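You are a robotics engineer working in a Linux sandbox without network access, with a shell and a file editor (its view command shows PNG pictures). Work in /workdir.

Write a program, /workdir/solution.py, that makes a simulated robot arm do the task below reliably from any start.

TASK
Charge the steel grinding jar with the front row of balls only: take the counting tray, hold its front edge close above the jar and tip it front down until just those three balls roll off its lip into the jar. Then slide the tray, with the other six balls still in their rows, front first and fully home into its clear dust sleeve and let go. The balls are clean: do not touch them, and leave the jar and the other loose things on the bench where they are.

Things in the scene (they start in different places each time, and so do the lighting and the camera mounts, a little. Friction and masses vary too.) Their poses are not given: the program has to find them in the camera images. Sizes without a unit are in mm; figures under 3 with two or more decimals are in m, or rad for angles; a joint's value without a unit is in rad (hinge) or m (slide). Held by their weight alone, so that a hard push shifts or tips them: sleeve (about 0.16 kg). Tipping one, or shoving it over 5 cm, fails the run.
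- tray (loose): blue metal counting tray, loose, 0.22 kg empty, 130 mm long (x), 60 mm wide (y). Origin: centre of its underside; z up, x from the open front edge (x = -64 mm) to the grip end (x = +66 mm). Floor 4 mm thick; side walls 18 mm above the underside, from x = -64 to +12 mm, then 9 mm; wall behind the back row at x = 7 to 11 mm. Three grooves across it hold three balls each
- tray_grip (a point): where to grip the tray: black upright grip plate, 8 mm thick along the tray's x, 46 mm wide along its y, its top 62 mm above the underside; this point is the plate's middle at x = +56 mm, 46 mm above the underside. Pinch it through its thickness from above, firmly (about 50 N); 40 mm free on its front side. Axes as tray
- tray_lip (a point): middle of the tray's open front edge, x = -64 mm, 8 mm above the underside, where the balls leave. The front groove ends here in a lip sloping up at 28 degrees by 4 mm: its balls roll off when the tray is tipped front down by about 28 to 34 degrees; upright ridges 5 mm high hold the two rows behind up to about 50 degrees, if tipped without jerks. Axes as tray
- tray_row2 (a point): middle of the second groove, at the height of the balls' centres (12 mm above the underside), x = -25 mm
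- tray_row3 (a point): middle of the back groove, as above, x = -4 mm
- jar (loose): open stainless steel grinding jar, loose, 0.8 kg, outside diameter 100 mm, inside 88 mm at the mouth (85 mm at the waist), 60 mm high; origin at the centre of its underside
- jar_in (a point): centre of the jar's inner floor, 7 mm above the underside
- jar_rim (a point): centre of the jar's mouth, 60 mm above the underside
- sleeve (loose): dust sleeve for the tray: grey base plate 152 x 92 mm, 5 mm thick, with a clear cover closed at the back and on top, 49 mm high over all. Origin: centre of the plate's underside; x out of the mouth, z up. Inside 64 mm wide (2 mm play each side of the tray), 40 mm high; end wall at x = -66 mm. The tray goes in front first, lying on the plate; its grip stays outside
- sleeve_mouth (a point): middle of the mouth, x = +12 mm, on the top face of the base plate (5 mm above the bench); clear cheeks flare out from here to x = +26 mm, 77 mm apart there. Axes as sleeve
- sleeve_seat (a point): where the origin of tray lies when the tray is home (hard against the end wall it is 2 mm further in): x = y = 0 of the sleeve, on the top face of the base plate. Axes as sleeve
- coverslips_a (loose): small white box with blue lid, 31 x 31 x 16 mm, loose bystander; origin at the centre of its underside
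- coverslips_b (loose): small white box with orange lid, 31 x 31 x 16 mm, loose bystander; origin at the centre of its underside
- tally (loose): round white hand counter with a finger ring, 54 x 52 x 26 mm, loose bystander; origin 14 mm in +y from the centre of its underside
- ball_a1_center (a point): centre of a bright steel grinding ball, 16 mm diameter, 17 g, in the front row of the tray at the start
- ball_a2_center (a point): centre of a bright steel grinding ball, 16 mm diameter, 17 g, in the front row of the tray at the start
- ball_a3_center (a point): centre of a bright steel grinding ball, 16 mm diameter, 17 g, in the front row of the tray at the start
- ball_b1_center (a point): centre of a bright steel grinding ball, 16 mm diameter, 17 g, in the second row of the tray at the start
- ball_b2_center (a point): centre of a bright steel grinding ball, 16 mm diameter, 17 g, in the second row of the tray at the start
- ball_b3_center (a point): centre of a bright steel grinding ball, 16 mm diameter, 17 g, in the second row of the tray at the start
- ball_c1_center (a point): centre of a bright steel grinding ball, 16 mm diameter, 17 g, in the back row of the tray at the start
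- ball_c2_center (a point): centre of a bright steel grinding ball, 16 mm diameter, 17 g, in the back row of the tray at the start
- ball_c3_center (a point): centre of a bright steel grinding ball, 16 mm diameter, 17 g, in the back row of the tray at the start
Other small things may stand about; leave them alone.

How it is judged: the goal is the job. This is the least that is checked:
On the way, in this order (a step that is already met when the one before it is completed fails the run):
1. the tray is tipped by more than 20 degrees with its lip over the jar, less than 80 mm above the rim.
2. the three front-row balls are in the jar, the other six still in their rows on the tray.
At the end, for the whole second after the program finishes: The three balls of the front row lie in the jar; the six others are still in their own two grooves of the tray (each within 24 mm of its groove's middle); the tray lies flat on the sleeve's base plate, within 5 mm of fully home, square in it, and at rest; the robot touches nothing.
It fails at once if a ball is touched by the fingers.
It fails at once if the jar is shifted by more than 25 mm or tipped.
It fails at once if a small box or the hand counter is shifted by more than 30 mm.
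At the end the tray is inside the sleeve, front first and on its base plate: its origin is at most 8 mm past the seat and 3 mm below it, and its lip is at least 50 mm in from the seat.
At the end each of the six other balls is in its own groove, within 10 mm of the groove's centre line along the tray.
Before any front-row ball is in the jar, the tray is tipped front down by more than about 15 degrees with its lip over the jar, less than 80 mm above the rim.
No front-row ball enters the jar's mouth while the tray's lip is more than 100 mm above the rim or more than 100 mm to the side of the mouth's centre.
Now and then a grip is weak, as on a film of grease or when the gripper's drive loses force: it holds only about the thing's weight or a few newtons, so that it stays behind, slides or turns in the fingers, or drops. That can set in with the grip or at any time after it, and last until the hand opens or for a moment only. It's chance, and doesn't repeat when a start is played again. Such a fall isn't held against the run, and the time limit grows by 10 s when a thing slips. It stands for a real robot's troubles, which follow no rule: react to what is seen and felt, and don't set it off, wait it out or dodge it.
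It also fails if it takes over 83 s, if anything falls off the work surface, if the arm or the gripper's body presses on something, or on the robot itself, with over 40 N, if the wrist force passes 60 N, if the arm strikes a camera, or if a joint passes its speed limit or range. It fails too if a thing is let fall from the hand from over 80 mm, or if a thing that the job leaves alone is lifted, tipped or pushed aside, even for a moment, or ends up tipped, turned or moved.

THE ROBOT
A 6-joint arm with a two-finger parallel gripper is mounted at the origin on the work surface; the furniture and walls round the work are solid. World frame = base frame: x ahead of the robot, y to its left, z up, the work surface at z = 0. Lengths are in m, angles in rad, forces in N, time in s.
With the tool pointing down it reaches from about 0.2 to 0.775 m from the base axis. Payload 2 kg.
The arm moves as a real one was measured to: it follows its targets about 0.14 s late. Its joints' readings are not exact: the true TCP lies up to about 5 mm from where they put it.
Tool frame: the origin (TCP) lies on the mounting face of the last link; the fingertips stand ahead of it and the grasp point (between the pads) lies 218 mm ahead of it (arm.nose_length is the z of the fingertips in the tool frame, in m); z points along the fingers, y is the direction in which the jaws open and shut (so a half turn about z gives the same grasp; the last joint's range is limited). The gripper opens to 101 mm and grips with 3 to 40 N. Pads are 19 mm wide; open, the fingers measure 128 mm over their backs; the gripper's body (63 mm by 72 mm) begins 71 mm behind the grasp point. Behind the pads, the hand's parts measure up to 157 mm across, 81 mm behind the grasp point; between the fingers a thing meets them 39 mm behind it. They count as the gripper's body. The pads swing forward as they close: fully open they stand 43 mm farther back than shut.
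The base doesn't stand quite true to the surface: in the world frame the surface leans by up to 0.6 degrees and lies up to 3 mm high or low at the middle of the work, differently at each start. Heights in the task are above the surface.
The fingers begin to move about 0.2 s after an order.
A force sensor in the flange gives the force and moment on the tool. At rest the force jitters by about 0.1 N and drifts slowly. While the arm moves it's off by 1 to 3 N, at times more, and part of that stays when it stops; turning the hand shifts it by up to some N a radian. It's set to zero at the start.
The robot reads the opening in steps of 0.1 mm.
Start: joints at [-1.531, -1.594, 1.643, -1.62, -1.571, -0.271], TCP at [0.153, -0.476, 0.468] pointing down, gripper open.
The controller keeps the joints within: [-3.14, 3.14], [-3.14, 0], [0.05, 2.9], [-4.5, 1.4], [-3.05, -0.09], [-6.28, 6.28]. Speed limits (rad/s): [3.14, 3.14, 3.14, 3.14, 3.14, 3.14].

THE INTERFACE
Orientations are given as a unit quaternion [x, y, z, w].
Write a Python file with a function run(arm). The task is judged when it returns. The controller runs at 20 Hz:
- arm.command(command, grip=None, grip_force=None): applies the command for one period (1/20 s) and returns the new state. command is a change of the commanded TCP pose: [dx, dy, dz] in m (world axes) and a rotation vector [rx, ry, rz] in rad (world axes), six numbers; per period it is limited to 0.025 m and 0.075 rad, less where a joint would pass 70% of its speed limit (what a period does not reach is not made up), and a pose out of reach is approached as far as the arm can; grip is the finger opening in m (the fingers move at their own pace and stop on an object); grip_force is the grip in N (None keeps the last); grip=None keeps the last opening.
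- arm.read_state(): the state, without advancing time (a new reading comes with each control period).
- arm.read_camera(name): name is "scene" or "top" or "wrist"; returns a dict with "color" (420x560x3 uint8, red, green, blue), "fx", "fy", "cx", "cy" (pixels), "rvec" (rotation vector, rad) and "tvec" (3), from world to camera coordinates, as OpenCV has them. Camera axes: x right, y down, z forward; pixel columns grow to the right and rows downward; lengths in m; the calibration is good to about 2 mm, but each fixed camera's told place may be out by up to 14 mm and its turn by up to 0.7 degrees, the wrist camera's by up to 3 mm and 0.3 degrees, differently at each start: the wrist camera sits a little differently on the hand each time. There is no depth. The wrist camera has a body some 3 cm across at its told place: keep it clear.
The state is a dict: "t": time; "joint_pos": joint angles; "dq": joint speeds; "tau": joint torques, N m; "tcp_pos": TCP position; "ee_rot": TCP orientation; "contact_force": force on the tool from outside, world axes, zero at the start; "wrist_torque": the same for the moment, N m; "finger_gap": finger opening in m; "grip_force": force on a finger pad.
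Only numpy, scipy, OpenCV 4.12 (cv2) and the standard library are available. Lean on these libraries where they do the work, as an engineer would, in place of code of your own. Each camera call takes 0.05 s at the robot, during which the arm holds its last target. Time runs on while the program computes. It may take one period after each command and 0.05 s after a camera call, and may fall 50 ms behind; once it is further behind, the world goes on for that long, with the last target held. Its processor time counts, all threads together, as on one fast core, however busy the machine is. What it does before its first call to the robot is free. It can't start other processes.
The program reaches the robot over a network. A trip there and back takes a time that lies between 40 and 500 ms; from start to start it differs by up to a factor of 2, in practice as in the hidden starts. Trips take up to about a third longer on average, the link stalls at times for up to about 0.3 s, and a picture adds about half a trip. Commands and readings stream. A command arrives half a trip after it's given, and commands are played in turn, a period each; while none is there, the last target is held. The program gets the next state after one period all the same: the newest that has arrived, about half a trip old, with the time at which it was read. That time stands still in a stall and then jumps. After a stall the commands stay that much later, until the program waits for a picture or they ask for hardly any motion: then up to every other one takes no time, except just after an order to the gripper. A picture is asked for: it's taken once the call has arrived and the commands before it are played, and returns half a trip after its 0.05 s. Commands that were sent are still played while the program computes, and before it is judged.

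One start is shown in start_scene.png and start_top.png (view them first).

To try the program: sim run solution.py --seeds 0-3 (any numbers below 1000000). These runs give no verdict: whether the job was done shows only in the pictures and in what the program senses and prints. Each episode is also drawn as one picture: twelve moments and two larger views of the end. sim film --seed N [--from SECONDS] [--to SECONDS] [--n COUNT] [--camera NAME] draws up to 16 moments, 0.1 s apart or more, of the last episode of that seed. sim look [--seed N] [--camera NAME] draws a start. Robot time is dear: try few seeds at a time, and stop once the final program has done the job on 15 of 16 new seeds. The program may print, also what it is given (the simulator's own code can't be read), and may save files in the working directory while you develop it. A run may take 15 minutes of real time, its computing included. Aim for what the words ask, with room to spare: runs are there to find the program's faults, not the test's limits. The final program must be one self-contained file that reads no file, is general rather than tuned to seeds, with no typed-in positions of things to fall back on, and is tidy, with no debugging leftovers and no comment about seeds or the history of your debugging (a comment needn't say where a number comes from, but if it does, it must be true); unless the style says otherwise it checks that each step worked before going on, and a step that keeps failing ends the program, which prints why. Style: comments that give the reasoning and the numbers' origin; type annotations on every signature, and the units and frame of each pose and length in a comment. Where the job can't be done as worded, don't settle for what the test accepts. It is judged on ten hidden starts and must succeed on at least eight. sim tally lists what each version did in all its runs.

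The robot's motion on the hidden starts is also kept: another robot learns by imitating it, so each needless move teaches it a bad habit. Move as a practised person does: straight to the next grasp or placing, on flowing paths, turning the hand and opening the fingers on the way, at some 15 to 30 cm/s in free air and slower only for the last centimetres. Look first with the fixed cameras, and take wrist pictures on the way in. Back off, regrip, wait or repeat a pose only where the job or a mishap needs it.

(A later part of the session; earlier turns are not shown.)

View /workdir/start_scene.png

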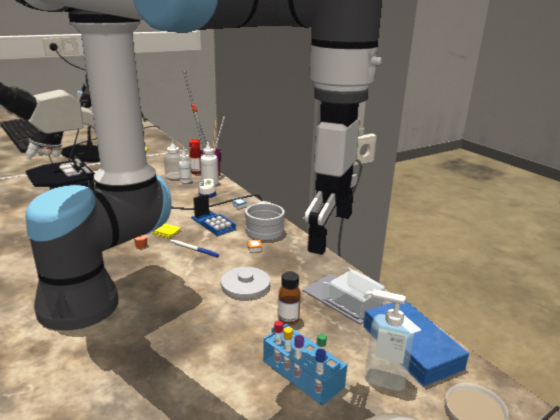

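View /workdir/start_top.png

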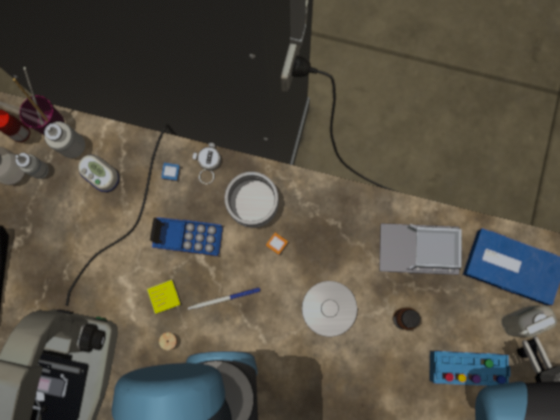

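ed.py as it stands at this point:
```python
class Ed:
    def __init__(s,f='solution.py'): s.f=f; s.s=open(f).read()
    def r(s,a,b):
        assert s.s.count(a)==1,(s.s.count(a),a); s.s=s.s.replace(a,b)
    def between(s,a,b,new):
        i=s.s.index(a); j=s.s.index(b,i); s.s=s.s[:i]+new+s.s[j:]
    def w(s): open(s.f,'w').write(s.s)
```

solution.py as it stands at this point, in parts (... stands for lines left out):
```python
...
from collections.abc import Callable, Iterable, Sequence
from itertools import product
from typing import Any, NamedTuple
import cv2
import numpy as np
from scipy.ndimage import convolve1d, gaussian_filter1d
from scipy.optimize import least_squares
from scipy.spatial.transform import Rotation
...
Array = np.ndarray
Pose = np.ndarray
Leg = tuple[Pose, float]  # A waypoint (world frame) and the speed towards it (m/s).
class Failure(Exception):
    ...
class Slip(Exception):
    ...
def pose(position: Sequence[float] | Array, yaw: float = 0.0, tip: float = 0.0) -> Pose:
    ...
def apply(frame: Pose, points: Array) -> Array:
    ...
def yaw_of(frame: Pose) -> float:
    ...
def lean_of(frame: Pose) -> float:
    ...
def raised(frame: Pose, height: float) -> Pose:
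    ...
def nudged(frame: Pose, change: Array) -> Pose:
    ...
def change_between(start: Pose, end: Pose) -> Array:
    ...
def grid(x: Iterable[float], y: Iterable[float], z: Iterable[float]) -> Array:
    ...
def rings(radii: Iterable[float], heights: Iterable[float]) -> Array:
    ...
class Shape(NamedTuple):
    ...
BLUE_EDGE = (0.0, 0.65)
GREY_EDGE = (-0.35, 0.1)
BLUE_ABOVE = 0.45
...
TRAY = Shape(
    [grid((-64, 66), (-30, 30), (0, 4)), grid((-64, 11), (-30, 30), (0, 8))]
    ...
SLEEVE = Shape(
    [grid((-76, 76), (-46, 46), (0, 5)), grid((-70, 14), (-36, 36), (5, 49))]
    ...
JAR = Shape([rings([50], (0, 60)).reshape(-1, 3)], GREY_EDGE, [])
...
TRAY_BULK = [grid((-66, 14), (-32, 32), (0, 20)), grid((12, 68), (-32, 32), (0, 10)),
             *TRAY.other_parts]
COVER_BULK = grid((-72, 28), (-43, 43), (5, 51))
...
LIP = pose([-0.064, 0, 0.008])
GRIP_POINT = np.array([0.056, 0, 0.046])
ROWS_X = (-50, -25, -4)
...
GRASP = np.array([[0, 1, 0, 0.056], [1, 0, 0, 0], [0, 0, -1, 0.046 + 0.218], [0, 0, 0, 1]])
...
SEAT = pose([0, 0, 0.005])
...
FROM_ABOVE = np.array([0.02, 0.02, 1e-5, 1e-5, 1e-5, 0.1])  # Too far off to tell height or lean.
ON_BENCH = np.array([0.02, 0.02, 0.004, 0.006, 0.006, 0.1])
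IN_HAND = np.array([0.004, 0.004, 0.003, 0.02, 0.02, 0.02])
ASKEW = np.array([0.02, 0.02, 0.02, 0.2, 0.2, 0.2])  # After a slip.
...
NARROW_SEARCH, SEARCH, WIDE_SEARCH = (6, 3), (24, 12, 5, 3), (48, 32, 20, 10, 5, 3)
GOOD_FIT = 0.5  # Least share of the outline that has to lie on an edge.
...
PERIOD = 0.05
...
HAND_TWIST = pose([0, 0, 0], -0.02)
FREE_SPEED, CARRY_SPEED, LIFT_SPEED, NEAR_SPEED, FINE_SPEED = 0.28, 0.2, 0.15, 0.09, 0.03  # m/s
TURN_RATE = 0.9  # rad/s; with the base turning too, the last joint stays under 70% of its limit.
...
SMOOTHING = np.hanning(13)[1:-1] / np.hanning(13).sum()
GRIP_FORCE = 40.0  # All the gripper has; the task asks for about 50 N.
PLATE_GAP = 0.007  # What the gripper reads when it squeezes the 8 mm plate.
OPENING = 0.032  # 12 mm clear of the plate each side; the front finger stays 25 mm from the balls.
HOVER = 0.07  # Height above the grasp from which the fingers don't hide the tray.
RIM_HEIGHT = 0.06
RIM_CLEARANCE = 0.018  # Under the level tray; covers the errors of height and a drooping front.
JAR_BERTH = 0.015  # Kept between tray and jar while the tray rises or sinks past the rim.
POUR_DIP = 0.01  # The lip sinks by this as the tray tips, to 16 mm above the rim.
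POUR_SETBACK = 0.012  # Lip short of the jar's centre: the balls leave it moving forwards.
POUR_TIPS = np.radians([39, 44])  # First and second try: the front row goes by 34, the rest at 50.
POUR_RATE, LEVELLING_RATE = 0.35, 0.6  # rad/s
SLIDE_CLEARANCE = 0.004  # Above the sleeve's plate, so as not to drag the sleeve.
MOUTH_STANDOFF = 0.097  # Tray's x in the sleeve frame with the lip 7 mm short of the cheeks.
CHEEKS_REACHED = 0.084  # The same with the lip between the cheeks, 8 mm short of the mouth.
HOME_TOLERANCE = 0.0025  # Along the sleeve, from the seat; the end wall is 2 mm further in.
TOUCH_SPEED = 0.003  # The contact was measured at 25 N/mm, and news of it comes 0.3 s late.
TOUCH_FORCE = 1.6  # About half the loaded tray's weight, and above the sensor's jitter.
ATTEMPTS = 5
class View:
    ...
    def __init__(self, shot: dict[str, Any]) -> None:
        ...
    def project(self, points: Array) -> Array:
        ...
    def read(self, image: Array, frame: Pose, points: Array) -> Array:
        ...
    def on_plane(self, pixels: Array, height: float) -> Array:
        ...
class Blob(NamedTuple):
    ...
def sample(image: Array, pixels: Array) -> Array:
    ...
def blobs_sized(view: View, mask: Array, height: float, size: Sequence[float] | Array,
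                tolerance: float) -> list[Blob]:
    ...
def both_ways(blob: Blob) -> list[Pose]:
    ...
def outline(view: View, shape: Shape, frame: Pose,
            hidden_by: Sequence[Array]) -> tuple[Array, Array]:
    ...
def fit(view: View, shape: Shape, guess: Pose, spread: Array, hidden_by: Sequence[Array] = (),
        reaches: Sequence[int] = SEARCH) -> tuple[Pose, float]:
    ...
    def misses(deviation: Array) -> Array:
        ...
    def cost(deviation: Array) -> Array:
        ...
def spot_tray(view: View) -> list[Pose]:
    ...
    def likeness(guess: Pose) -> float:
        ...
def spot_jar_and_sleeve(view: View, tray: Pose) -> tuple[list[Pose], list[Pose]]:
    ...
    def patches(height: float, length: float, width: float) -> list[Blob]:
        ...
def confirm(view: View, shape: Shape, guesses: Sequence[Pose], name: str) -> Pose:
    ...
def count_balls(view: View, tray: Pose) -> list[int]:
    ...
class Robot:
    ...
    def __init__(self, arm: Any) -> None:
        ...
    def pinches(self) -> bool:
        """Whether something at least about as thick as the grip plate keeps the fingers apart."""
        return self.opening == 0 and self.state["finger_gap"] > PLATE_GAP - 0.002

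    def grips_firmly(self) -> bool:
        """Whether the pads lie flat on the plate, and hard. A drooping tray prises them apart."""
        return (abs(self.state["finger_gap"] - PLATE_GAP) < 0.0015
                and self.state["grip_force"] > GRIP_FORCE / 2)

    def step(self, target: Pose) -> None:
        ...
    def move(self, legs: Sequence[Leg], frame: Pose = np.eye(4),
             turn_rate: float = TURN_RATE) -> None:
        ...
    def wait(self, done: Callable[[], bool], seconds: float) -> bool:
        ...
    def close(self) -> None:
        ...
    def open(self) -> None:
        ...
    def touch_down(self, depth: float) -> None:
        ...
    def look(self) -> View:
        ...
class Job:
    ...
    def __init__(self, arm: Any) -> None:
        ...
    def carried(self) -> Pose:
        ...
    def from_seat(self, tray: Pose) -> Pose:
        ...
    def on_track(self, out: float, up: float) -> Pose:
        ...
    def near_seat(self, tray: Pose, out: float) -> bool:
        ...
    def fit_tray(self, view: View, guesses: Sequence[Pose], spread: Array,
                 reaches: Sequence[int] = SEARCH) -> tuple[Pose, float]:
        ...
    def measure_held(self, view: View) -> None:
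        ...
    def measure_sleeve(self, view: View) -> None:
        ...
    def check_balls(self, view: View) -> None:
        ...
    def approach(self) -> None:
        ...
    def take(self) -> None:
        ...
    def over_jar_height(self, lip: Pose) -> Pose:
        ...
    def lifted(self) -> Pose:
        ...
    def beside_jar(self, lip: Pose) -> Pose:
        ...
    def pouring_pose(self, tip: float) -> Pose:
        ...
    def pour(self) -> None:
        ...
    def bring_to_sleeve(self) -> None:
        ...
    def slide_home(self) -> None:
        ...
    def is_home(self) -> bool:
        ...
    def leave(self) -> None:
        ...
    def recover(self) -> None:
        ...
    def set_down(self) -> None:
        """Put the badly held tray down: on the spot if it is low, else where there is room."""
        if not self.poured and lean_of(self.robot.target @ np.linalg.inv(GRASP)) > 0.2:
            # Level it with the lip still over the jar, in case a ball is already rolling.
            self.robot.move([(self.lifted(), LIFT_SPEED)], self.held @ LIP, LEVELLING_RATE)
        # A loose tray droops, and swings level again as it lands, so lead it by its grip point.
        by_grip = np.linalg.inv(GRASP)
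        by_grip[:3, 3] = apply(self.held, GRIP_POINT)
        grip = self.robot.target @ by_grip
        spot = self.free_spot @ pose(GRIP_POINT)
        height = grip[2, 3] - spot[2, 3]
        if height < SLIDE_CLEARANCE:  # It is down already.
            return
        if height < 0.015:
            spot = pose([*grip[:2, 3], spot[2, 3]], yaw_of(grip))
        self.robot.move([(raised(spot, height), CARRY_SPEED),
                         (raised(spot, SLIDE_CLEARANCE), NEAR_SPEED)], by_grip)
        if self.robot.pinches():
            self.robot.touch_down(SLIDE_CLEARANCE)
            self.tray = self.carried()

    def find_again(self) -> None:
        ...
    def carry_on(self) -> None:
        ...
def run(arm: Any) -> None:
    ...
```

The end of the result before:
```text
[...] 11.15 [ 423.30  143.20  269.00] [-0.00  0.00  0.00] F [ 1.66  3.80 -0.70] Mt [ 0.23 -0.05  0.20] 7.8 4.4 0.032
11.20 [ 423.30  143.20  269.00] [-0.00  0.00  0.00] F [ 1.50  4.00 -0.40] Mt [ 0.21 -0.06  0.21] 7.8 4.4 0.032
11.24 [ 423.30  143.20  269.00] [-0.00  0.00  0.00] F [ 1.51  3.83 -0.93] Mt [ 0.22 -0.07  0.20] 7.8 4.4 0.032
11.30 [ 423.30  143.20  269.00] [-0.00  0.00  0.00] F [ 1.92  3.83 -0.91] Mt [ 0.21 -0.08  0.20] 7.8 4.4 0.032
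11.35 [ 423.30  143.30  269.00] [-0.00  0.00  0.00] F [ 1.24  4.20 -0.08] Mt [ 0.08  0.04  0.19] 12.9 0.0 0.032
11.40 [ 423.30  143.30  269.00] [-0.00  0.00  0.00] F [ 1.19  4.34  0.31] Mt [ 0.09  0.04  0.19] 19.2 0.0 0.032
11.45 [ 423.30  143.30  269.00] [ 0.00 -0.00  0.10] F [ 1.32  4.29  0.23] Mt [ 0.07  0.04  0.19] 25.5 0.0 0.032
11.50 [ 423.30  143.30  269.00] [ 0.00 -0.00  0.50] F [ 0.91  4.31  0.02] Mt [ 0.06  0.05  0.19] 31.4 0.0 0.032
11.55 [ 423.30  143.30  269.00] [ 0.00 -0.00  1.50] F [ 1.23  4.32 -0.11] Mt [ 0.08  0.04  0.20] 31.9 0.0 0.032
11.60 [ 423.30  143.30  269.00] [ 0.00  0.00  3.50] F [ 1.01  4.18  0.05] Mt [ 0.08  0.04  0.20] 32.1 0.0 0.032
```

```bash
cd /workdir; python3 - <<'E'
from ed import Ed
e=Ed()
e.between('        """Whether the pads lie flat','    def step(','''        """Whether the pads lie flat on the plate, and hard."""
        # A sound grip reads 34 N. A tray that droops or slides takes that to 27 N or less, and
        # changes the gap by some tenths of a mm.
        return abs(self.state["finger_gap"] - PLATE_GAP) < 0.00065 and self.state["grip_force"] > 28

''')
e.r('''"""Whether something at least about as thick as the grip plate keeps the fingers apart."""''','''"""Whether the grip plate is still between the closed fingers, however badly held."""''')
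e.r("(raised(spot, SLIDE_CLEARANCE), NEAR_SPEED)","(raised(spot, SLIDE_CLEARANCE), LIFT_SPEED)")
e.w()
E
cat solution.py; awk 'length>102' solution.py
```

```bash
cd /workdir; sed -n 255,470p solution.py
```

```text
"""Pour the front row of balls from the counting tray into the jar, then put the tray in its sleeve.

Units are m, rad, N and s unless a comment says mm or px. A Pose is a 4x4 matrix that takes a
thing's own coordinates (as the task describes them) to the world frame, unless a comment names
another frame. Sizes come from the task's description unless a comment says otherwise.

The top camera finds the three things, but only to a few cm. The wrist camera then measures them
by fitting their known outlines. Tray and sleeve are measured in one and the same picture, so
that the errors of the camera's mount and of the joints drop out of the 2 mm fit between them.
"""
from collections.abc import Callable, Iterable, Sequence
from itertools import product
from typing import Any, NamedTuple

import cv2
import numpy as np
from scipy.ndimage import convolve1d, gaussian_filter1d
from scipy.optimize import least_squares
from scipy.spatial.transform import Rotation

cv2.setNumThreads(1)  # The time of all threads counts, so more threads gain nothing.

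Array = np.ndarray
Pose = np.ndarray
Leg = tuple[Pose, float]  # A waypoint (world frame) and the speed towards it (m/s).


class Failure(Exception):
    """The job can't go on; the message says why."""


class Slip(Exception):
    """The tray is not held as it should be, so it has to be taken anew."""


# ---------------------------------------------------------------------------------- geometry

def pose(position: Sequence[float] | Array, yaw: float = 0.0, tip: float = 0.0) -> Pose:
    """Pose at position (m), turned by yaw about z and then tipped with its -x end down (rad)."""
    result = np.eye(4)
    result[:3, :3] = Rotation.from_euler("ZY", [yaw, -tip]).as_matrix()
    result[:3, 3] = position
    return result


def apply(frame: Pose, points: Array) -> Array:
    """Points (..., 3; m) given in the frame, in the frame's parent."""
    return points @ frame[:3, :3].T + frame[:3, 3]


def yaw_of(frame: Pose) -> float:
    """Heading of the frame's x axis (rad)."""
    return float(np.arctan2(frame[1, 0], frame[0, 0]))


def lean_of(frame: Pose) -> float:
    """Angle between the frame's z axis and its parent's (rad)."""
    return float(np.arccos(np.clip(frame[2, 2], -1, 1)))


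def raised(frame: Pose, height: float) -> Pose:
    """The frame moved up the world's z by height (m)."""
    return pose([0, 0, height]) @ frame


def nudged(frame: Pose, change: Array) -> Pose:
    """The frame shifted by change[:3] (m) and turned by the rotation vector change[3:] (world axes)."""
    result = frame.copy()
    result[:3, 3] += change[:3]
    result[:3, :3] = cv2.Rodrigues(change[3:])[0] @ frame[:3, :3]
    return result


def change_between(start: Pose, end: Pose) -> Array:
    """The change (m, rad; world axes) for which nudged(start, change) is end."""
    turn = Rotation.from_matrix(end[:3, :3] @ start[:3, :3].T).as_rotvec()
    return np.r_[end[:3, 3] - start[:3, 3], turn]


def grid(x: Iterable[float], y: Iterable[float], z: Iterable[float]) -> Array:
    """All combinations of the coordinates (mm) as points (m); two of each make a box's corners."""
    return np.array(list(product(x, y, z))) / 1000


def rings(radii: Iterable[float], heights: Iterable[float]) -> Array:
    """Points (m; circle, bearing, xyz) on circles about z with the given radii and heights (mm)."""
    bearings = np.linspace(0, 2 * np.pi, 40, endpoint=False)
    return np.array([[(r * np.cos(a), r * np.sin(a), z) for a in bearings]
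                     for r, z in product(radii, heights)]) / 1000


# ------------------------------------------------------------------------------------ models

class Shape(NamedTuple):
    """What a thing looks like to the outline fit."""
    parts: list[Array]  # Corners of its convex parts (own frame, m).
    blueness: tuple[float, float]  # Range over which View.blueness rises from outside to inside.
    other_parts: list[Array]  # Parts of another colour, which only hide the outline (own frame, m).


# Blueness, log(blue / red), hardly changes in shadow. In pictures of the scene it is about -0.3
# on the bench, -0.1 to 0.2 on steel and grey plastic, and over 0.7 on the tray.
BLUE_EDGE = (0.0, 0.65)
GREY_EDGE = (-0.35, 0.1)
BLUE_ABOVE = 0.45

# The walls' thickness, the rounded tops and rear ends of the tray's walls, the roof's front edge
# and the cheeks' height were read off wrist pictures.
TRAY = Shape(
    [grid((-64, 66), (-30, 30), (0, 4)), grid((-64, 11), (-30, 30), (0, 8))]
    + [np.vstack([grid(x, (27 * side, 30 * side), (0, top - 1.2)),
                  grid(x, (28 * side, 29 * side), [top])])
       for x, top in (((-64, 12), 18), ((12, 60), 9)) for side in (-1, 1)],
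    BLUE_EDGE, [grid((50, 62), (-25, 25), (4, 64))])
SLEEVE = Shape(
    [grid((-76, 76), (-46, 46), (0, 5)), grid((-70, 14), (-36, 36), (5, 49))]
    + [np.vstack([grid([x], [y * side], (5, 45))
                  for x, y in ((12, 32), (11, 35), (26, 38.5), (25, 41.5))]) for side in (-1, 1)],
    GREY_EDGE, [])
JAR = Shape([rings([50], (0, 60)).reshape(-1, 3)], GREY_EDGE, [])

# What tray and cover can hide of other things, with 2 mm to spare (own frames).
TRAY_BULK = [grid((-66, 14), (-32, 32), (0, 20)), grid((12, 68), (-32, 32), (0, 10)),
             *TRAY.other_parts]
COVER_BULK = grid((-72, 28), (-43, 43), (5, 51))

# Tray frame: the lip, and x of the three rows (mm). The front balls can roll some 4 mm either
# way of theirs, as seen in wrist pictures.
LIP = pose([-0.064, 0, 0.008])
GRIP_POINT = np.array([0.056, 0, 0.046])
ROWS_X = (-50, -25, -4)
# The TCP in the tray frame: 218 mm above the grip point, jaws along x. Of the two half turns this
# is the one that puts the wrist camera, which sits 20 mm off centre, nearer to the tray's front.
GRASP = np.array([[0, 1, 0, 0.056], [1, 0, 0, 0], [0, 0, -1, 0.046 + 0.218], [0, 0, 0, 1]])
# The tray in the sleeve frame when it is home.
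SEAT = pose([0, 0, 0.005])

# How far a fit may be expected to lie from its guess: x, y, z (m) and turns about them (rad), world.
FROM_ABOVE = np.array([0.02, 0.02, 1e-5, 1e-5, 1e-5, 0.1])  # Too far off to tell height or lean.
ON_BENCH = np.array([0.02, 0.02, 0.004, 0.006, 0.006, 0.1])
IN_HAND = np.array([0.004, 0.004, 0.003, 0.02, 0.02, 0.02])
ASKEW = np.array([0.02, 0.02, 0.02, 0.2, 0.2, 0.2])  # After a slip.
# How far edges are sought in a fit's successive rounds (px; about 0.6 mm each in a wrist picture).
NARROW_SEARCH, SEARCH, WIDE_SEARCH = (6, 3), (24, 12, 5, 3), (48, 32, 20, 10, 5, 3)
GOOD_FIT = 0.5  # Least share of the outline that has to lie on an edge.

# ------------------------------------------------------------------------------------ motion

PERIOD = 0.05
# The true tool frame in the one the joints report: matching the bench's pattern between wrist
# pictures showed this arm's hand turned by about 1 degree, which is 2 mm over the sleeve's length.
HAND_TWIST = pose([0, 0, 0], -0.02)
FREE_SPEED, CARRY_SPEED, LIFT_SPEED, NEAR_SPEED, FINE_SPEED = 0.28, 0.2, 0.15, 0.09, 0.03  # m/s
TURN_RATE = 0.9  # rad/s; with the base turning too, the last joint stays under 70% of its limit.
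# Paths are smoothed over 0.55 s. That rounds their corners and keeps the carried tray's
# acceleration near 1 m/s^2, a fifth of what would roll the front row over its 28 degree lip.
SMOOTHING = np.hanning(13)[1:-1] / np.hanning(13).sum()

GRIP_FORCE = 40.0  # All the gripper has; the task asks for about 50 N.
PLATE_GAP = 0.007  # What the gripper reads when it squeezes the 8 mm plate.
OPENING = 0.032  # 12 mm clear of the plate each side; the front finger stays 25 mm from the balls.
HOVER = 0.07  # Height above the grasp from which the fingers don't hide the tray.
RIM_HEIGHT = 0.06
RIM_CLEARANCE = 0.018  # Under the level tray; covers the errors of height and a drooping front.
JAR_BERTH = 0.015  # Kept between tray and jar while the tray rises or sinks past the rim.
POUR_DIP = 0.01  # The lip sinks by this as the tray tips, to 16 mm above the rim.
POUR_SETBACK = 0.012  # Lip short of the jar's centre: the balls leave it moving forwards.
POUR_TIPS = np.radians([39, 44])  # First and second try: the front row goes by 34, the rest at 50.
POUR_RATE, LEVELLING_RATE = 0.35, 0.6  # rad/s
SLIDE_CLEARANCE = 0.004  # Above the sleeve's plate, so as not to drag the sleeve.
MOUTH_STANDOFF = 0.097  # Tray's x in the sleeve frame with the lip 7 mm short of the cheeks.
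CHEEKS_REACHED = 0.084  # The same with the lip between the cheeks, 8 mm short of the mouth.
HOME_TOLERANCE = 0.0025  # Along the sleeve, from the seat; the end wall is 2 mm further in.
TOUCH_SPEED = 0.003  # The contact was measured at 25 N/mm, and news of it comes 0.3 s late.
TOUCH_FORCE = 1.6  # About half the loaded tray's weight, and above the sensor's jitter.
ATTEMPTS = 5


# ------------------------------------------------------------------------------------ vision

class View:
    """One picture with its calibration."""

    def __init__(self, shot: dict[str, Any]) -> None:
        colour = shot["color"].astype(np.float32) + 4  # The offset calms the noise in the dark.
        self.blueness = np.log(colour[..., 2] / colour[..., 0])
        self.brightness = np.log(cv2.cvtColor(colour, cv2.COLOR_RGB2GRAY))
        self.focal = np.array([shot["fx"], shot["fy"]])  # px
        self.centre = np.array([shot["cx"], shot["cy"]])  # px
        self.from_world = nudged(np.eye(4), np.r_[np.ravel(shot["tvec"]), np.ravel(shot["rvec"])])
        self.hidden_by: list[Array] = []  # Corners (world, m) of convex bodies that block the view.

    def project(self, points: Array) -> Array:
        """Pixels (..., 2) of world points (..., 3; m)."""
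        local = apply(self.from_world, points)
        return local[..., :2] / local[..., 2:] * self.focal + self.centre

    def read(self, image: Array, frame: Pose, points: Array) -> Array:
        """Values of an image made from this picture at points (m) given in the frame."""
        return sample(image, self.project(apply(frame, points)))

    def on_plane(self, pixels: Array, height: float) -> Array:
        """World points (n, 3; m) seen at the pixels, if they lie at the given world z (m)."""
        camera = np.linalg.inv(self.from_world)
        slopes = (pixels.reshape(-1, 2) - self.centre) / self.focal
        rays = np.c_[slopes, np.ones(len(slopes))] @ camera[:3, :3].T
        return camera[:3, 3] + rays * (height - camera[2, 3]) / rays[:, 2:]


class Blob(NamedTuple):
    """A patch of a picture, with the smallest rectangle round it."""
    contour: Array  # px
    frame: Pose  # The rectangle's centre at z = 0, x along its length (either way).
    size: Array  # Length and width (m).


def sample(image: Array, pixels: Array) -> Array:
    """The image's values at pixels (n, ..., 2), interpolated."""
    where = pixels.astype(np.float32).reshape(len(pixels), -1, 2)
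    values = cv2.remap(image, where, None, cv2.INTER_LINEAR, borderMode=cv2.BORDER_REPLICATE)
    return values.reshape(pixels.shape[:-1])


def blobs_sized(view: View, mask: Array, height: float, size: Sequence[float] | Array,
                tolerance: float) -> list[Blob]:
    """The mask's patches of about that length and width (m) at world z = height."""
    found = []
    for contour in cv2.findContours(mask.astype(np.uint8), cv2.RETR_EXTERNAL,
                                    cv2.CHAIN_APPROX_NONE)[0]:
        if len(contour) < 15:  # A speck.
            continue
        centre, sides, degrees = cv2.minAreaRect(
            view.on_plane(contour, height)[:, :2].astype(np.float32))
        yaw = np.radians(degrees + 90 * (sides[1] > sides[0]))
        blob = Blob(contour, pose([*centre, 0], yaw), np.sort(sides)[::-1])
        if np.abs(blob.size - size).max() < tolerance:
            found.append(blob)
    return found


def both_ways(blob: Blob) -> list[Pose]:
    """The two poses that a rectangle leaves open."""
    return [blob.frame, blob.frame @ pose([0, 0, 0], np.pi)]


def outline(view: View, shape: Shape, frame: Pose,
            hidden_by: Sequence[Array]) -> tuple[Array, Array]:
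    """Points 3 px apart (own frame, m) on the visible outline, and its outward normals (image)."""
    points, normals = [], []
    for part in shape.parts:
        pixels = view.project(apply(frame, part))
        hull = cv2.convexHull(pixels.astype(np.float32), returnPoints=False).ravel()
        for start, end in zip(hull, np.roll(hull, -1)):
            du, dv = pixels[end] - pixels[start]
            length = np.hypot(du, dv)
            count = round(length / 3)
            if count:
                shares = (np.arange(count)[:, None] + 0.5) / count
                points.append(part[start] + shares * (part[end] - part[start]))
                normals.append(np.tile([dv / length, -du / length], (count, 1)))
    points, normals = np.vstack(points), np.vstack(normals)
    background = np.zeros(view.blueness.shape, np.uint8)
    background[4:-4, 4:-4] = 1
    own = [apply(frame, part) for part in shape.parts + shape.other_parts]
    for body in [*own, *hidden_by, *view.hidden_by]:
        if apply(view.from_world, body)[:, 2].min() > 0.03:  # What is behind the lens hides nothing.
            corners = view.project(body).round().astype(np.int32)
            cv2.fillConvexPoly(background, cv2.convexHull(corners), 0)
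    visible = sample(background, view.project(apply(frame, points)) + 2.5 * normals) > 0
    return points[visible], normals[visible]


def fit(view: View, shape: Shape, guess: Pose, spread: Array, hidden_by: Sequence[Array] = (),
        reaches: Sequence[int] = SEARCH) -> tuple[Pose, float]:
    """Pull the shape's outline onto the colour edges, searching less far (reaches, px) each round.

    Returns the pose and the share of the outline that ends up on an edge.
    """
    def misses(deviation: Array) -> Array:
        """Distances (px) from outline to edges, for a deviation from the guess in units of spread."""
        moved = view.project(apply(nudged(guess, deviation * spread), points))
        return ((moved - edges) * normals).sum(axis=1)[clear]

    def cost(deviation: Array) -> Array:
        """Cauchy loss on the edges, of which some are false; plain squares on the deviation."""
        scaled = misses(deviation) / (reach / 4)
        return np.r_[0.4 * np.sign(scaled) * np.sqrt(np.log1p(scaled ** 2)), deviation]

    best = np.zeros(6)
    image = np.clip(view.blueness, *shape.blueness)
    for reach in reaches:
        frame = nudged(guess, best * spread)
        points, normals = outline(view, shape, frame, hidden_by)
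        if len(points) < 20:
            return guess, 0.0
        pixels = view.project(apply(frame, points))
        offsets = np.arange(-reach - 2, reach + 2.1, 0.25)  # px along each normal
        lines = pixels[:, None] + offsets[:, None] * normals[:, None]
        sideways = normals[:, None, ::-1] * [1, -1]
        profiles = np.mean([sample(image, lines + k * sideways) for k in (-1, 0, 1)], axis=0)
        fall = -gaussian_filter1d(profiles, 4, axis=1, order=1) / 0.25  # per px
< truncated lines 302-490 >
...--------------------------------------------------------------------------------------- job

class Job:
    """The steps of the task. Each starts from wherever the hand is, so it can be taken up again."""

    def __init__(self, arm: Any) -> None:
        """Survey the bench with the top camera."""
        self.robot = Robot(arm)
        view = View(arm.read_camera("top"))
        # World poses, as last seen.
        self.tray = confirm(view, TRAY, spot_tray(view), "tray")
        jars, sleeves = spot_jar_and_sleeve(view, self.tray)
        self.jar = confirm(view, JAR, jars, "jar")
        self.sleeve = confirm(view, SLEEVE, sleeves, "sleeve")
        self.held = np.linalg.inv(GRASP)  # The gripped tray in the tool frame.
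        self.free_spot = self.tray  # Where the tray can be set down (world).
        self.tipped = False
        self.poured = False

    def carried(self) -> Pose:
        """World pose of the gripped tray."""
        return self.robot.target @ self.held

    def from_seat(self, tray: Pose) -> Pose:
        """A world pose of the tray in the frame of its seat in the sleeve."""
        return np.linalg.inv(self.sleeve @ SEAT) @ tray

    def on_track(self, out: float, up: float) -> Pose:
        """World pose of the tray in line with the sleeve, that far (m) out from its seat and up."""
        return self.sleeve @ SEAT @ pose([out, 0, up])

    def near_seat(self, tray: Pose, out: float) -> bool:
        """Whether the tray (world) is low, in line with the sleeve and less than out (m) from home."""
        x, y, z = self.from_seat(tray)[:3, 3]
        return bool(x < out and abs(y) < 0.015 and z < 0.02)

    def fit_tray(self, view: View, guesses: Sequence[Pose], spread: Array,
                 reaches: Sequence[int] = SEARCH) -> tuple[Pose, float]:
        """The best outline fit of the tray, of which the sleeve's cover may hide a part."""
        cover = [apply(self.sleeve, COVER_BULK)]
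        return max((fit(view, TRAY, guess, spread, cover, reaches) for guess in guesses),
                   key=lambda found: found[1])

    def measure_held(self, view: View) -> None:
        """Measure how the tray sits in the hand, and check that it has not shifted there."""
        expected = self.robot.seen_from @ self.held
        tray, quality = self.fit_tray(view, [expected], IN_HAND)
        if quality < GOOD_FIT or np.linalg.norm(tray[:3, 3] - expected[:3, 3]) > 0.008:
            raise Slip("the tray has shifted in the fingers")
        self.tray, self.held = tray, np.linalg.inv(self.robot.seen_from) @ tray

    def measure_sleeve(self, view: View) -> None:
        """Measure the sleeve, of which the tray hides a part."""
        in_the_way = [apply(self.tray, part) for part in TRAY_BULK]
        for reaches in (SEARCH, WIDE_SEARCH, NARROW_SEARCH):
            sleeve, quality = fit(view, SLEEVE, self.sleeve, ON_BENCH, in_the_way, reaches)
            if quality > GOOD_FIT:
                self.sleeve = sleeve
                return
        raise Failure("the wrist camera does not find the sleeve")

    def check_balls(self, view: View) -> None:
        """Note whether the front row has been poured, and stop if any other ball has strayed."""
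        if self.near_seat(self.tray, CHEEKS_REACHED):  # The cover hides the rows.
            return
        rows = count_balls(view, self.tray)
        front = 0 if self.poured else rows[0] if self.tipped else 3
        if rows != [front, 3, 3]:
            raise Failure(f"the rows hold {rows} balls, and the fingers may not put any back")
        self.poured = front == 0

    def approach(self) -> None:
        """Go above the grip plate and measure the tray from close by."""
        self.robot.move([(raised(self.tray @ GRASP, HOVER), FREE_SPEED)])
        view = self.robot.look()
        tray, quality = self.fit_tray(view, spot_tray(view) or [self.tray], ON_BENCH)
        if quality < GOOD_FIT:
            raise Failure("the wrist camera does not find the tray")
        # The top camera is out by nearly the same amount for all three things.
        correction = pose(tray[:3, 3] - self.tray[:3, 3])
        self.jar, self.sleeve = correction @ self.jar, correction @ self.sleeve
        self.tray = self.free_spot = tray

    def take(self) -> None:
        """Come down along the grip plate, in line before the fingertips reach it, and pinch it."""
        self.held = np.linalg.inv(GRASP)
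        self.robot.move([(self.tray @ pose([0, 0, 0.042]) @ GRASP, LIFT_SPEED),
                         (self.tray @ GRASP, NEAR_SPEED)])
        self.robot.close()

    def over_jar_height(self, lip: Pose) -> Pose:
        """The lip's pose (world) moved up or down to where the level tray clears the jar."""
        return raised(lip, self.jar[2, 3] + RIM_HEIGHT + RIM_CLEARANCE + LIP[2, 3] - lip[2, 3])

    def lifted(self) -> Pose:
        """World pose of the lip with the tray where it is, but level and high enough for the jar."""
        lip = self.carried() @ LIP
        return self.over_jar_height(pose(lip[:3, 3], yaw_of(lip)))

    def beside_jar(self, lip: Pose) -> Pose:
        """The lip's pose (world) moved aside, if need be, so that the tray is well off the jar."""
        tray = lip @ np.linalg.inv(LIP)
        centre = apply(np.linalg.inv(tray), self.jar[:3, 3])[:2]
        away = np.clip(centre, (-0.064, -0.03), (0.066, 0.03)) - centre  # To the tray's nearest point.
        distance = np.linalg.norm(away)
        if distance < 0.04:  # Above the jar already.
            return lip
        return lip @ pose([*(away / distance * max(0.05 + JAR_BERTH - distance, 0)), 0])

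    def pouring_pose(self, tip: float) -> Pose:
        """World pose of the lip above the jar's mouth, tipped front down by tip (rad)."""
        # The tray points across the arm's reach. The hand, which swings 0.3 m as it tips, then
        # moves along the bench, not towards the robot or the wall behind the jar.
        yaw = np.arctan2(self.jar[1, 3], self.jar[0, 3]) + np.pi / 2
        if np.cos(yaw - yaw_of(self.tray)) < 0:
            yaw += np.pi
        return self.over_jar_height(pose(self.jar[:3, 3], yaw) @ pose([POUR_SETBACK, 0, 0], 0, tip))

    def pour(self) -> None:
        """Carry the tray to the jar and tip it about its lip until the front row is gone."""
        # Up before across: the jar may stand right against the tray.
        self.robot.move([(self.beside_jar(self.lifted()), LIFT_SPEED),
                         (self.pouring_pose(0), LIFT_SPEED)], self.held @ LIP)
        view = self.robot.look()
        self.measure_held(view)
        self.check_balls(view)
        jar, quality = fit(view, JAR, self.jar, ON_BENCH,
                           [apply(self.tray, part) for part in TRAY_BULK])
        if quality > GOOD_FIT:  # Else the survey has to do; the mouth leaves 15 mm each side.
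            self.jar = pose([*jar[:2, 3], self.jar[2, 3]])
        self.tipped = True
        for tip in POUR_TIPS:
            self.robot.move([(raised(self.pouring_pose(tip), -POUR_DIP), NEAR_SPEED)],
                            self.held @ LIP, POUR_RATE)
            view = self.robot.look()
            self.measure_held(view)
            self.check_balls(view)
            if self.poured:
                return
        raise Failure("a front-row ball stays on the tray, and tipping further would spill the rest")

    def bring_to_sleeve(self) -> None:
        """Level the tray on the way, and come down before the mouth once clear of the jar."""
        self.free_spot = self.on_track(MOUTH_STANDOFF, 0)
        goal = self.on_track(MOUTH_STANDOFF, 0.01) @ LIP
        legs = [(self.beside_jar(self.over_jar_height(goal)), CARRY_SPEED), (goal, LIFT_SPEED)]
        if (self.lifted() - self.carried() @ LIP)[2, 3] > POUR_DIP + 0.004:  # Low after a slip.
            legs.insert(0, (self.beside_jar(self.lifted()), LIFT_SPEED))
        self.robot.move(legs, self.held @ LIP, LEVELLING_RATE)

    def slide_home(self) -> None:
        """Line the tray up with the sleeve, slide it in and let its weight down on the plate."""
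        view = self.robot.look()
        self.measure_held(view)
        self.measure_sleeve(view)
        self.check_balls(view)
        for _ in range(ATTEMPTS):
            out, _, height = self.from_seat(self.carried())[:3, 3]
            stages = ((CHEEKS_REACHED, SLIDE_CLEARANCE + 0.002, NEAR_SPEED / 2),
                      (0.01, SLIDE_CLEARANCE, NEAR_SPEED))
            legs = [(self.on_track(x, up), speed) for x, up, speed in stages if x < out]
            if height < SLIDE_CLEARANCE / 2:  # Taken up again from the plate.
                legs.insert(0, (raised(self.carried(), SLIDE_CLEARANCE - height), FINE_SPEED))
            self.robot.move([*legs, (self.on_track(0, SLIDE_CLEARANCE), FINE_SPEED)], self.held)
            # The sleeve is too light for the wrist to feel it being pushed along, so look.
            view = self.robot.look()
            self.measure_held(view)
            self.measure_sleeve(view)
            if self.is_home():
                break
        else:
            raise Failure("the tray does not go fully into the sleeve")
        self.robot.touch_down(SLIDE_CLEARANCE + 0.003)

    def is_home(self) -> bool:
        """Whether the tray, as last seen, is fully in the sleeve and square in it."""
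        offset = self.from_seat(self.tray)
        return bool(offset[0, 3] < HOME_TOLERANCE and np.linalg.norm(offset[:3, 3]) < 0.01
                    and abs(yaw_of(offset)) < 0.06)

    def leave(self) -> None:
        """Let go, lift the hand clear and check that the tray has stayed home."""
        let_go_at = self.carried()
        self.robot.open()
        self.robot.move([(raised(self.robot.target, HOVER), CARRY_SPEED)])
        view = self.robot.look()
        self.tray, quality = self.fit_tray(view, [let_go_at], IN_HAND)
        self.measure_sleeve(view)
        if quality < GOOD_FIT or not self.is_home():
            raise Slip("the tray is not home after letting go")

    def recover(self) -> None:
        """After a slip keep the tray if it is held well again, else get ready to take it anew."""
        robot = self.robot
        robot.watch_grip = False
        self.tray = self.carried()
        if robot.pinches():
            tray, quality = self.fit_tray(robot.look(), [self.tray], ASKEW, WIDE_SEARCH)
            if quality > GOOD_FIT:
                self.tray, self.held = tray, np.linalg.inv(robot.seen_from) @ tray
                # The pads cover the plate's top 31 mm; two thirds of that still bear the tray.
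                slide = np.linalg.norm(apply(GRASP @ self.held, GRIP_POINT) - GRIP_POINT)
                if robot.grips_firmly() and slide < 0.01 and lean_of(GRASP @ self.held) < 0.15:
                    robot.watch_grip = True
                    return
        if robot.pinches():  # It may have dropped while the picture was taken.
            self.set_down()
        robot.open()
        self.find_again()

    def set_down(self) -> None:
        """Put the badly held tray down: on the spot if it is low, else where there is room."""
        if not self.poured and lean_of(self.robot.target @ np.linalg.inv(GRASP)) > 0.2:
            # Level it with the lip still over the jar, in case a ball is already rolling.
            self.robot.move([(self.lifted(), LIFT_SPEED)], self.held @ LIP, LEVELLING_RATE)
        # A loose tray droops, and swings level again as it lands, so lead it by its grip point.
        by_grip = np.linalg.inv(GRASP)
        by_grip[:3, 3] = apply(self.held, GRIP_POINT)
        grip = self.robot.target @ by_grip
        spot = self.free_spot @ pose(GRIP_POINT)
        height = grip[2, 3] - spot[2, 3]
        if height < SLIDE_CLEARANCE:  # It is down already.
            return
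        if height < 0.015:
            spot = pose([*grip[:2, 3], spot[2, 3]], yaw_of(grip))
        self.robot.move([(raised(spot, height), CARRY_SPEED),
                         (raised(spot, SLIDE_CLEARANCE), LIFT_SPEED)], by_grip)
        if self.robot.pinches():
            self.robot.touch_down(SLIDE_CLEARANCE)
            self.tray = self.carried()

    def find_again(self) -> None:
        """Look down on the tray that has left the hand; it may lie flat or lean on something."""
        flat = pose([*self.tray[:2, 3], self.free_spot[2, 3]], yaw_of(self.tray))
        # The fingertips first rise clear of the plate, which may still stand between them.
        legs = [(self.robot.target @ pose([0, 0, -0.035]), LIFT_SPEED)]
        height = max(HOVER, self.tray[2, 3] - flat[2, 3] + 0.035)
        for place in (flat, self.free_spot):  # Where it was last, then where it was going.
            self.robot.move([*legs, (raised(place @ GRASP, height), CARRY_SPEED)])
            legs = []
            view = self.robot.look()
            level = [*spot_tray(view), place]
            tray, quality = self.fit_tray(view, level, ON_BENCH, WIDE_SEARCH)
            if quality < 0.85:
                # With an end on the jar's rim it leans by about 0.55 rad, its middle 35 mm up.
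                leaning = [level[0] @ pose([0, 0, 0.035], 0, tip) for tip in (-0.55, 0.55)]
                tray, quality = self.fit_tray(view, [tray, self.tray, *leaning], ASKEW, WIDE_SEARCH)
            if quality > GOOD_FIT:
                break
        if quality < GOOD_FIT or lean_of(tray) > 0.75:
            raise Failure("the tray does not lie where and how it can be taken again")
        self.tray = tray
        if self.near_seat(tray, CHEEKS_REACHED):
            self.measure_sleeve(view)
        self.check_balls(view)

    def carry_on(self) -> None:
        """Do the steps that are still to do."""
        if not self.robot.watch_grip:
            if self.poured and self.is_home():
                return
            self.take()
        if not self.poured:
            self.pour()
        if not self.near_seat(self.carried(), MOUTH_STANDOFF + 0.02):
            self.bring_to_sleeve()
        self.slide_home()
        self.leave()


def run(arm: Any) -> None:
    """Do the job, taking it up again after a slip, and print how it ended."""
    try:
        job = Job(arm)
        job.approach()
        for _ in range(ATTEMPTS):
            try:
                job.carry_on()
                print("Done: the front row is poured and the tray is home in its sleeve.")
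                return
            except Slip as slip:
                print(f"Recovering: {slip}.")
                job.recover()
        raise Failure(f"the tray slipped {ATTEMPTS} times")
    except Failure as failure:
        print(f"Stopped: {failure}.")
    """The frame shifted by change[:3] (m) and turned by the rotation vector change[3:] (world axes)."""
        """Whether the tray (world) is low, in line with the sleeve and less than out (m) from home."""
        away = np.clip(centre, (-0.064, -0.03), (0.066, 0.03)) - centre  # To the tray's nearest point.
```

```text
            length = np.hypot(du, dv)
            count = round(length / 3)
            if count:
                shares = (np.arange(count)[:, None] + 0.5) / count
                points.append(part[start] + shares * (part[end] - part[start]))
                normals.append(np.tile([dv / length, -du / length], (count, 1)))
    points, normals = np.vstack(points), np.vstack(normals)
    background = np.zeros(view.blueness.shape, np.uint8)
    background[4:-4, 4:-4] = 1
    own = [apply(frame, part) for part in shape.parts + shape.other_parts]
    for body in [*own, *hidden_by, *view.hidden_by]:
        if apply(view.from_world, body)[:, 2].min() > 0.03:  # What is behind the lens hides nothing.
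            corners = view.project(body).round().astype(np.int32)
            cv2.fillConvexPoly(background, cv2.convexHull(corners), 0)
    visible = sample(background, view.project(apply(frame, points)) + 2.5 * normals) > 0
    return points[visible], normals[visible]


def fit(view: View, shape: Shape, guess: Pose, spread: Array, hidden_by: Sequence[Array] = (),
        reaches: Sequence[int] = SEARCH) -> tuple[Pose, float]:
    """Pull the shape's outline onto the colour edges, searching less far (reaches, px) each round.

    Returns the pose and the share of the outline that ends up on an edge.
    """
    def misses(deviation: Array) -> Array:
        """Distances (px) from outline to edges, for a deviation from the guess in units of spread."""
        moved = view.project(apply(nudged(guess, deviation * spread), points))
        return ((moved - edges) * normals).sum(axis=1)[clear]

    def cost(deviation: Array) -> Array:
        """Cauchy loss on the edges, of which some are false; plain squares on the deviation."""
        scaled = misses(deviation) / (reach / 4)
        return np.r_[0.4 * np.sign(scaled) * np.sqrt(np.log1p(scaled ** 2)), deviation]

    best = np.zeros(6)
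    image = np.clip(view.blueness, *shape.blueness)
    for reach in reaches:
        frame = nudged(guess, best * spread)
        points, normals = outline(view, shape, frame, hidden_by)
        if len(points) < 20:
            return guess, 0.0
        pixels = view.project(apply(frame, points))
        offsets = np.arange(-reach - 2, reach + 2.1, 0.25)  # px along each normal
        lines = pixels[:, None] + offsets[:, None] * normals[:, None]
        sideways = normals[:, None, ::-1] * [1, -1]
        profiles = np.mean([sample(image, lines + k * sideways) for k in (-1, 0, 1)], axis=0)
        fall = -gaussian_filter1d(profiles, 4, axis=1, order=1) / 0.25  # per px
        edges = pixels + offsets[fall.argmax(axis=1), None] * normals
        clear = fall.max(axis=1) > 0.08 * np.ptp(shape.blueness)
        best = least_squares(cost, best, method="lm", ftol=1e-4).x
    return nudged(guess, best * spread), float(np.sum(np.abs(misses(best)) < 1.5) / len(points))


def spot_tray(view: View) -> list[Pose]:
    """Rough pose, if any, of the tray on the bench: a blue rectangle with two rows of balls."""
    def likeness(guess: Pose) -> float:
        """1 for a bare blue floor behind rows of steel; near 0 for other blue things."""
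        floor, rows = (np.mean(view.read(view.blueness, guess, patch) > BLUE_ABOVE)
                       for patch in (grid(range(14, 40, 2), range(-22, 23, 2), [4]),
                                     grid(ROWS_X[1:], range(-22, 23, 2), [12])))
        return float(floor - rows)

    # Glare pales the blue, so several thresholds are tried.
    guesses = [guess for threshold in BLUE_ABOVE + np.array([0, -0.12, 0.12])
               for blob in blobs_sized(view, view.blueness > threshold, 0.01, (0.13, 0.06), 0.018)
               for guess in both_ways(blob)]
    best = max(guesses, key=likeness, default=None)
    return [] if best is None or likeness(best) < 0.35 else [best]


def spot_jar_and_sleeve(view: View, tray: Pose) -> tuple[list[Pose], list[Pose]]:
    """Guesses, best first, at jar and sleeve in the top view: grey patches of the right sizes."""
    def patches(height: float, length: float, width: float) -> list[Blob]:
        """Grey patches that look about that large (m), as if at world z = height."""
        size = np.array([length, width]) - 2 * paring
        found = [blob for mask in cores for blob in blobs_sized(view, mask, height, size, 0.018)]
        return sorted(found, key=lambda blob: np.abs(blob.size - size).sum())

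    # The light's tint varies, so grey is told from the bench as it looks round the tray, and at
    # several thresholds.
    bench = np.median(view.read(view.blueness, tray, rings((80, 110, 140), [0])))
    tint = cv2.medianBlur(view.blueness, 5) - bench
    greys = [((tint > least) & (tint < 0.65)).astype(np.uint8) for least in (0.06, 0.09, 0.13, 0.17)]
    # Paring 36 mm off all round parts things that touch in the picture and removes small ones.
    paring = 0.036
    pixel_size = apply(view.from_world, tray[:3, 3])[2] / view.focal[0]
    cores = [cv2.distanceTransform(grey, cv2.DIST_L2, 5) * pixel_size > paring for grey in greys]

    # The jar's lid is a disc of the same size, but flat where the jar has its inner wall.
    slope = np.hypot(*np.gradient(view.brightness))
    inner_wall = rings(range(34, 45, 2), [55])
    jars = [disc.frame for disc in patches(0.055, 0.105, 0.105)]
    jars.sort(key=lambda guess: -np.median(view.read(slope, guess, inner_wall).max(axis=0)))

    # The tops of the cover's walls shine brighter than the bare plate: that end is the closed one.
    highlights = cv2.dilate(view.brightness, np.ones((5, 5), np.uint8))
    wall_tops = grid(range(-62, -25, 4), (-34, 34), [49])
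    sleeves = [max(both_ways(plate), key=lambda guess: view.read(highlights, guess, wall_tops).mean())
               for plate in patches(0.02, 0.157, 0.095)]
    return jars, sleeves


def confirm(view: View, shape: Shape, guesses: Sequence[Pose], name: str) -> Pose:
    """The fitted pose for the first guess in the top view that has the shape's outline."""
    for guess in guesses:
        found, quality = fit(view, shape, guess, FROM_ABOVE, reaches=NARROW_SEARCH)
        if quality > GOOD_FIT:
            return found
    raise Failure(f"the {name} is not in the top camera's picture")


def count_balls(view: View, tray: Pose) -> list[int]:
    """Balls in each row, front first: each covers 16 mm of its groove's blue."""
    counts = []
    for x in ROWS_X:
        # A band 8 mm wide, since the balls have some play across their groove.
        band = grid(range(x - 4, x + 5), range(-27, 28), [12]).reshape(9, -1, 3)
        steel = view.read(view.blueness, tray, band) < BLUE_ABOVE
        counts.append(round(steel.any(axis=0).sum() / 16.5))
    return counts


# ------------------------------------------------------------------------------------- robot

class Robot:
    """The arm, with smooth moves and a watch on the grip."""

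    def __init__(self, arm: Any) -> None:
        self.arm = arm
        self.state = arm.read_state()
        reading = pose(self.state["tcp_pos"])
        reading[:3, :3] = Rotation.from_quat(self.state["ee_rot"]).as_matrix()
        # The commanded TCP pose (world). Moves build on it, since the readings come late.
        self.target = reading @ HAND_TWIST
        # The TCP in the wrist camera's frame, found while the arm still stands. With it each later
        # picture tells where the hand was (seen_from, world), which may be some mm short of target.
        self.camera_mount = View(arm.read_camera("wrist")).from_world @ reading
        self.seen_from = self.target
        self.opening, self.force = OPENING, GRIP_FORCE
        self.watch_grip = False  # True while the tray is held and moves must stop if it slips.

    def pinches(self) -> bool:
        """Whether the grip plate is still between the closed fingers, however badly held."""
        return self.opening == 0 and self.state["finger_gap"] > PLATE_GAP - 0.002

    def grips_firmly(self) -> bool:
        """Whether the pads lie flat on the plate, and hard."""
        # A sound grip reads 34 N. A tray that droops or slides takes that to 27 N or less, and
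        # changes the gap by some tenths of a mm.
        return abs(self.state["finger_gap"] - PLATE_GAP) < 0.00065 and self.state["grip_force"] > 28

    def step(self, target: Pose) -> None:
        """Command the TCP pose for one period."""
        self.state = self.arm.command(change_between(self.target, target),
                                      grip=self.opening, grip_force=self.force)
        self.target = target

    def move(self, legs: Sequence[Leg], frame: Pose = np.eye(4),
             turn_rate: float = TURN_RATE) -> None:
        """Lead a frame fixed to the tool (given in the tool frame) past the waypoints in one flow."""
        start = self.target @ frame
        knots, times = [np.zeros(6)], [0.0]
        for waypoint, speed in legs:
            knots.append(change_between(start, waypoint))
            shift, turn = np.linalg.norm((knots[-1] - knots[-2]).reshape(2, 3), axis=1)
            times.append(times[-1] + max(shift / speed, turn / turn_rate, 1e-3))
        lead = len(SMOOTHING) // 2
        ticks = np.arange(1 - lead, times[-1] / PERIOD + lead + 1) * PERIOD
        path = np.column_stack([np.interp(ticks, times, axis) for axis in np.transpose(knots)])
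        for change in convolve1d(path, SMOOTHING, axis=0, mode="nearest"):
            before = self.target
            self.step(nudged(start, change) @ np.linalg.inv(frame))
            if self.watch_grip and not self.grips_firmly():
                stride = change_between(before, self.target)
                for share in (0.75, 0.5, 0.25):  # A dead stop would throw the balls forwards.
                    self.step(nudged(self.target, share * stride))
                raise Slip("the grip gave way")

    def wait(self, done: Callable[[], bool], seconds: float) -> bool:
        """Hold still until done() is true, at most that long; tells whether it came true."""
        for _ in range(round(seconds / PERIOD)):
            self.step(self.target)
            if done():
                return True
        return False

    def close(self) -> None:
        """Pinch the grip plate; once more if the fingers meet it but don't press."""
        for _ in range(2):
            self.opening, self.force = 0.0, GRIP_FORCE
            if self.wait(self.grips_firmly, 1.5):
                self.watch_grip = True
                return
            if not self.pinches():
                break
            self.open()
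        raise Slip("the fingers did not close firmly on the grip plate")

    def open(self) -> None:
        """Let go, returning as soon as the pads are clear of the plate."""
        # No more force than there is now: if it came back at once it would flick the balls out.
        self.force = float(np.clip(self.state["grip_force"], 5, GRIP_FORCE))
        self.opening, self.watch_grip = OPENING, False
        if not self.wait(lambda: self.state["finger_gap"] > OPENING / 2, 3.0):
            raise Failure("the fingers do not open")

    def touch_down(self, depth: float) -> None:
        """Sink until something takes the load, by at most depth (m)."""
        floor = self.target[2, 3] - depth
        forces = [self.state["contact_force"][2]]
        fresh = True
        while self.target[2, 3] > floor:
            read_at = self.state["t"]
            self.step(raised(self.target, -TOUCH_SPEED * PERIOD if fresh else 0))
            fresh = self.state["t"] > read_at  # Don't sink blindly while the link stalls.
            forces.append(self.state["contact_force"][2])
```

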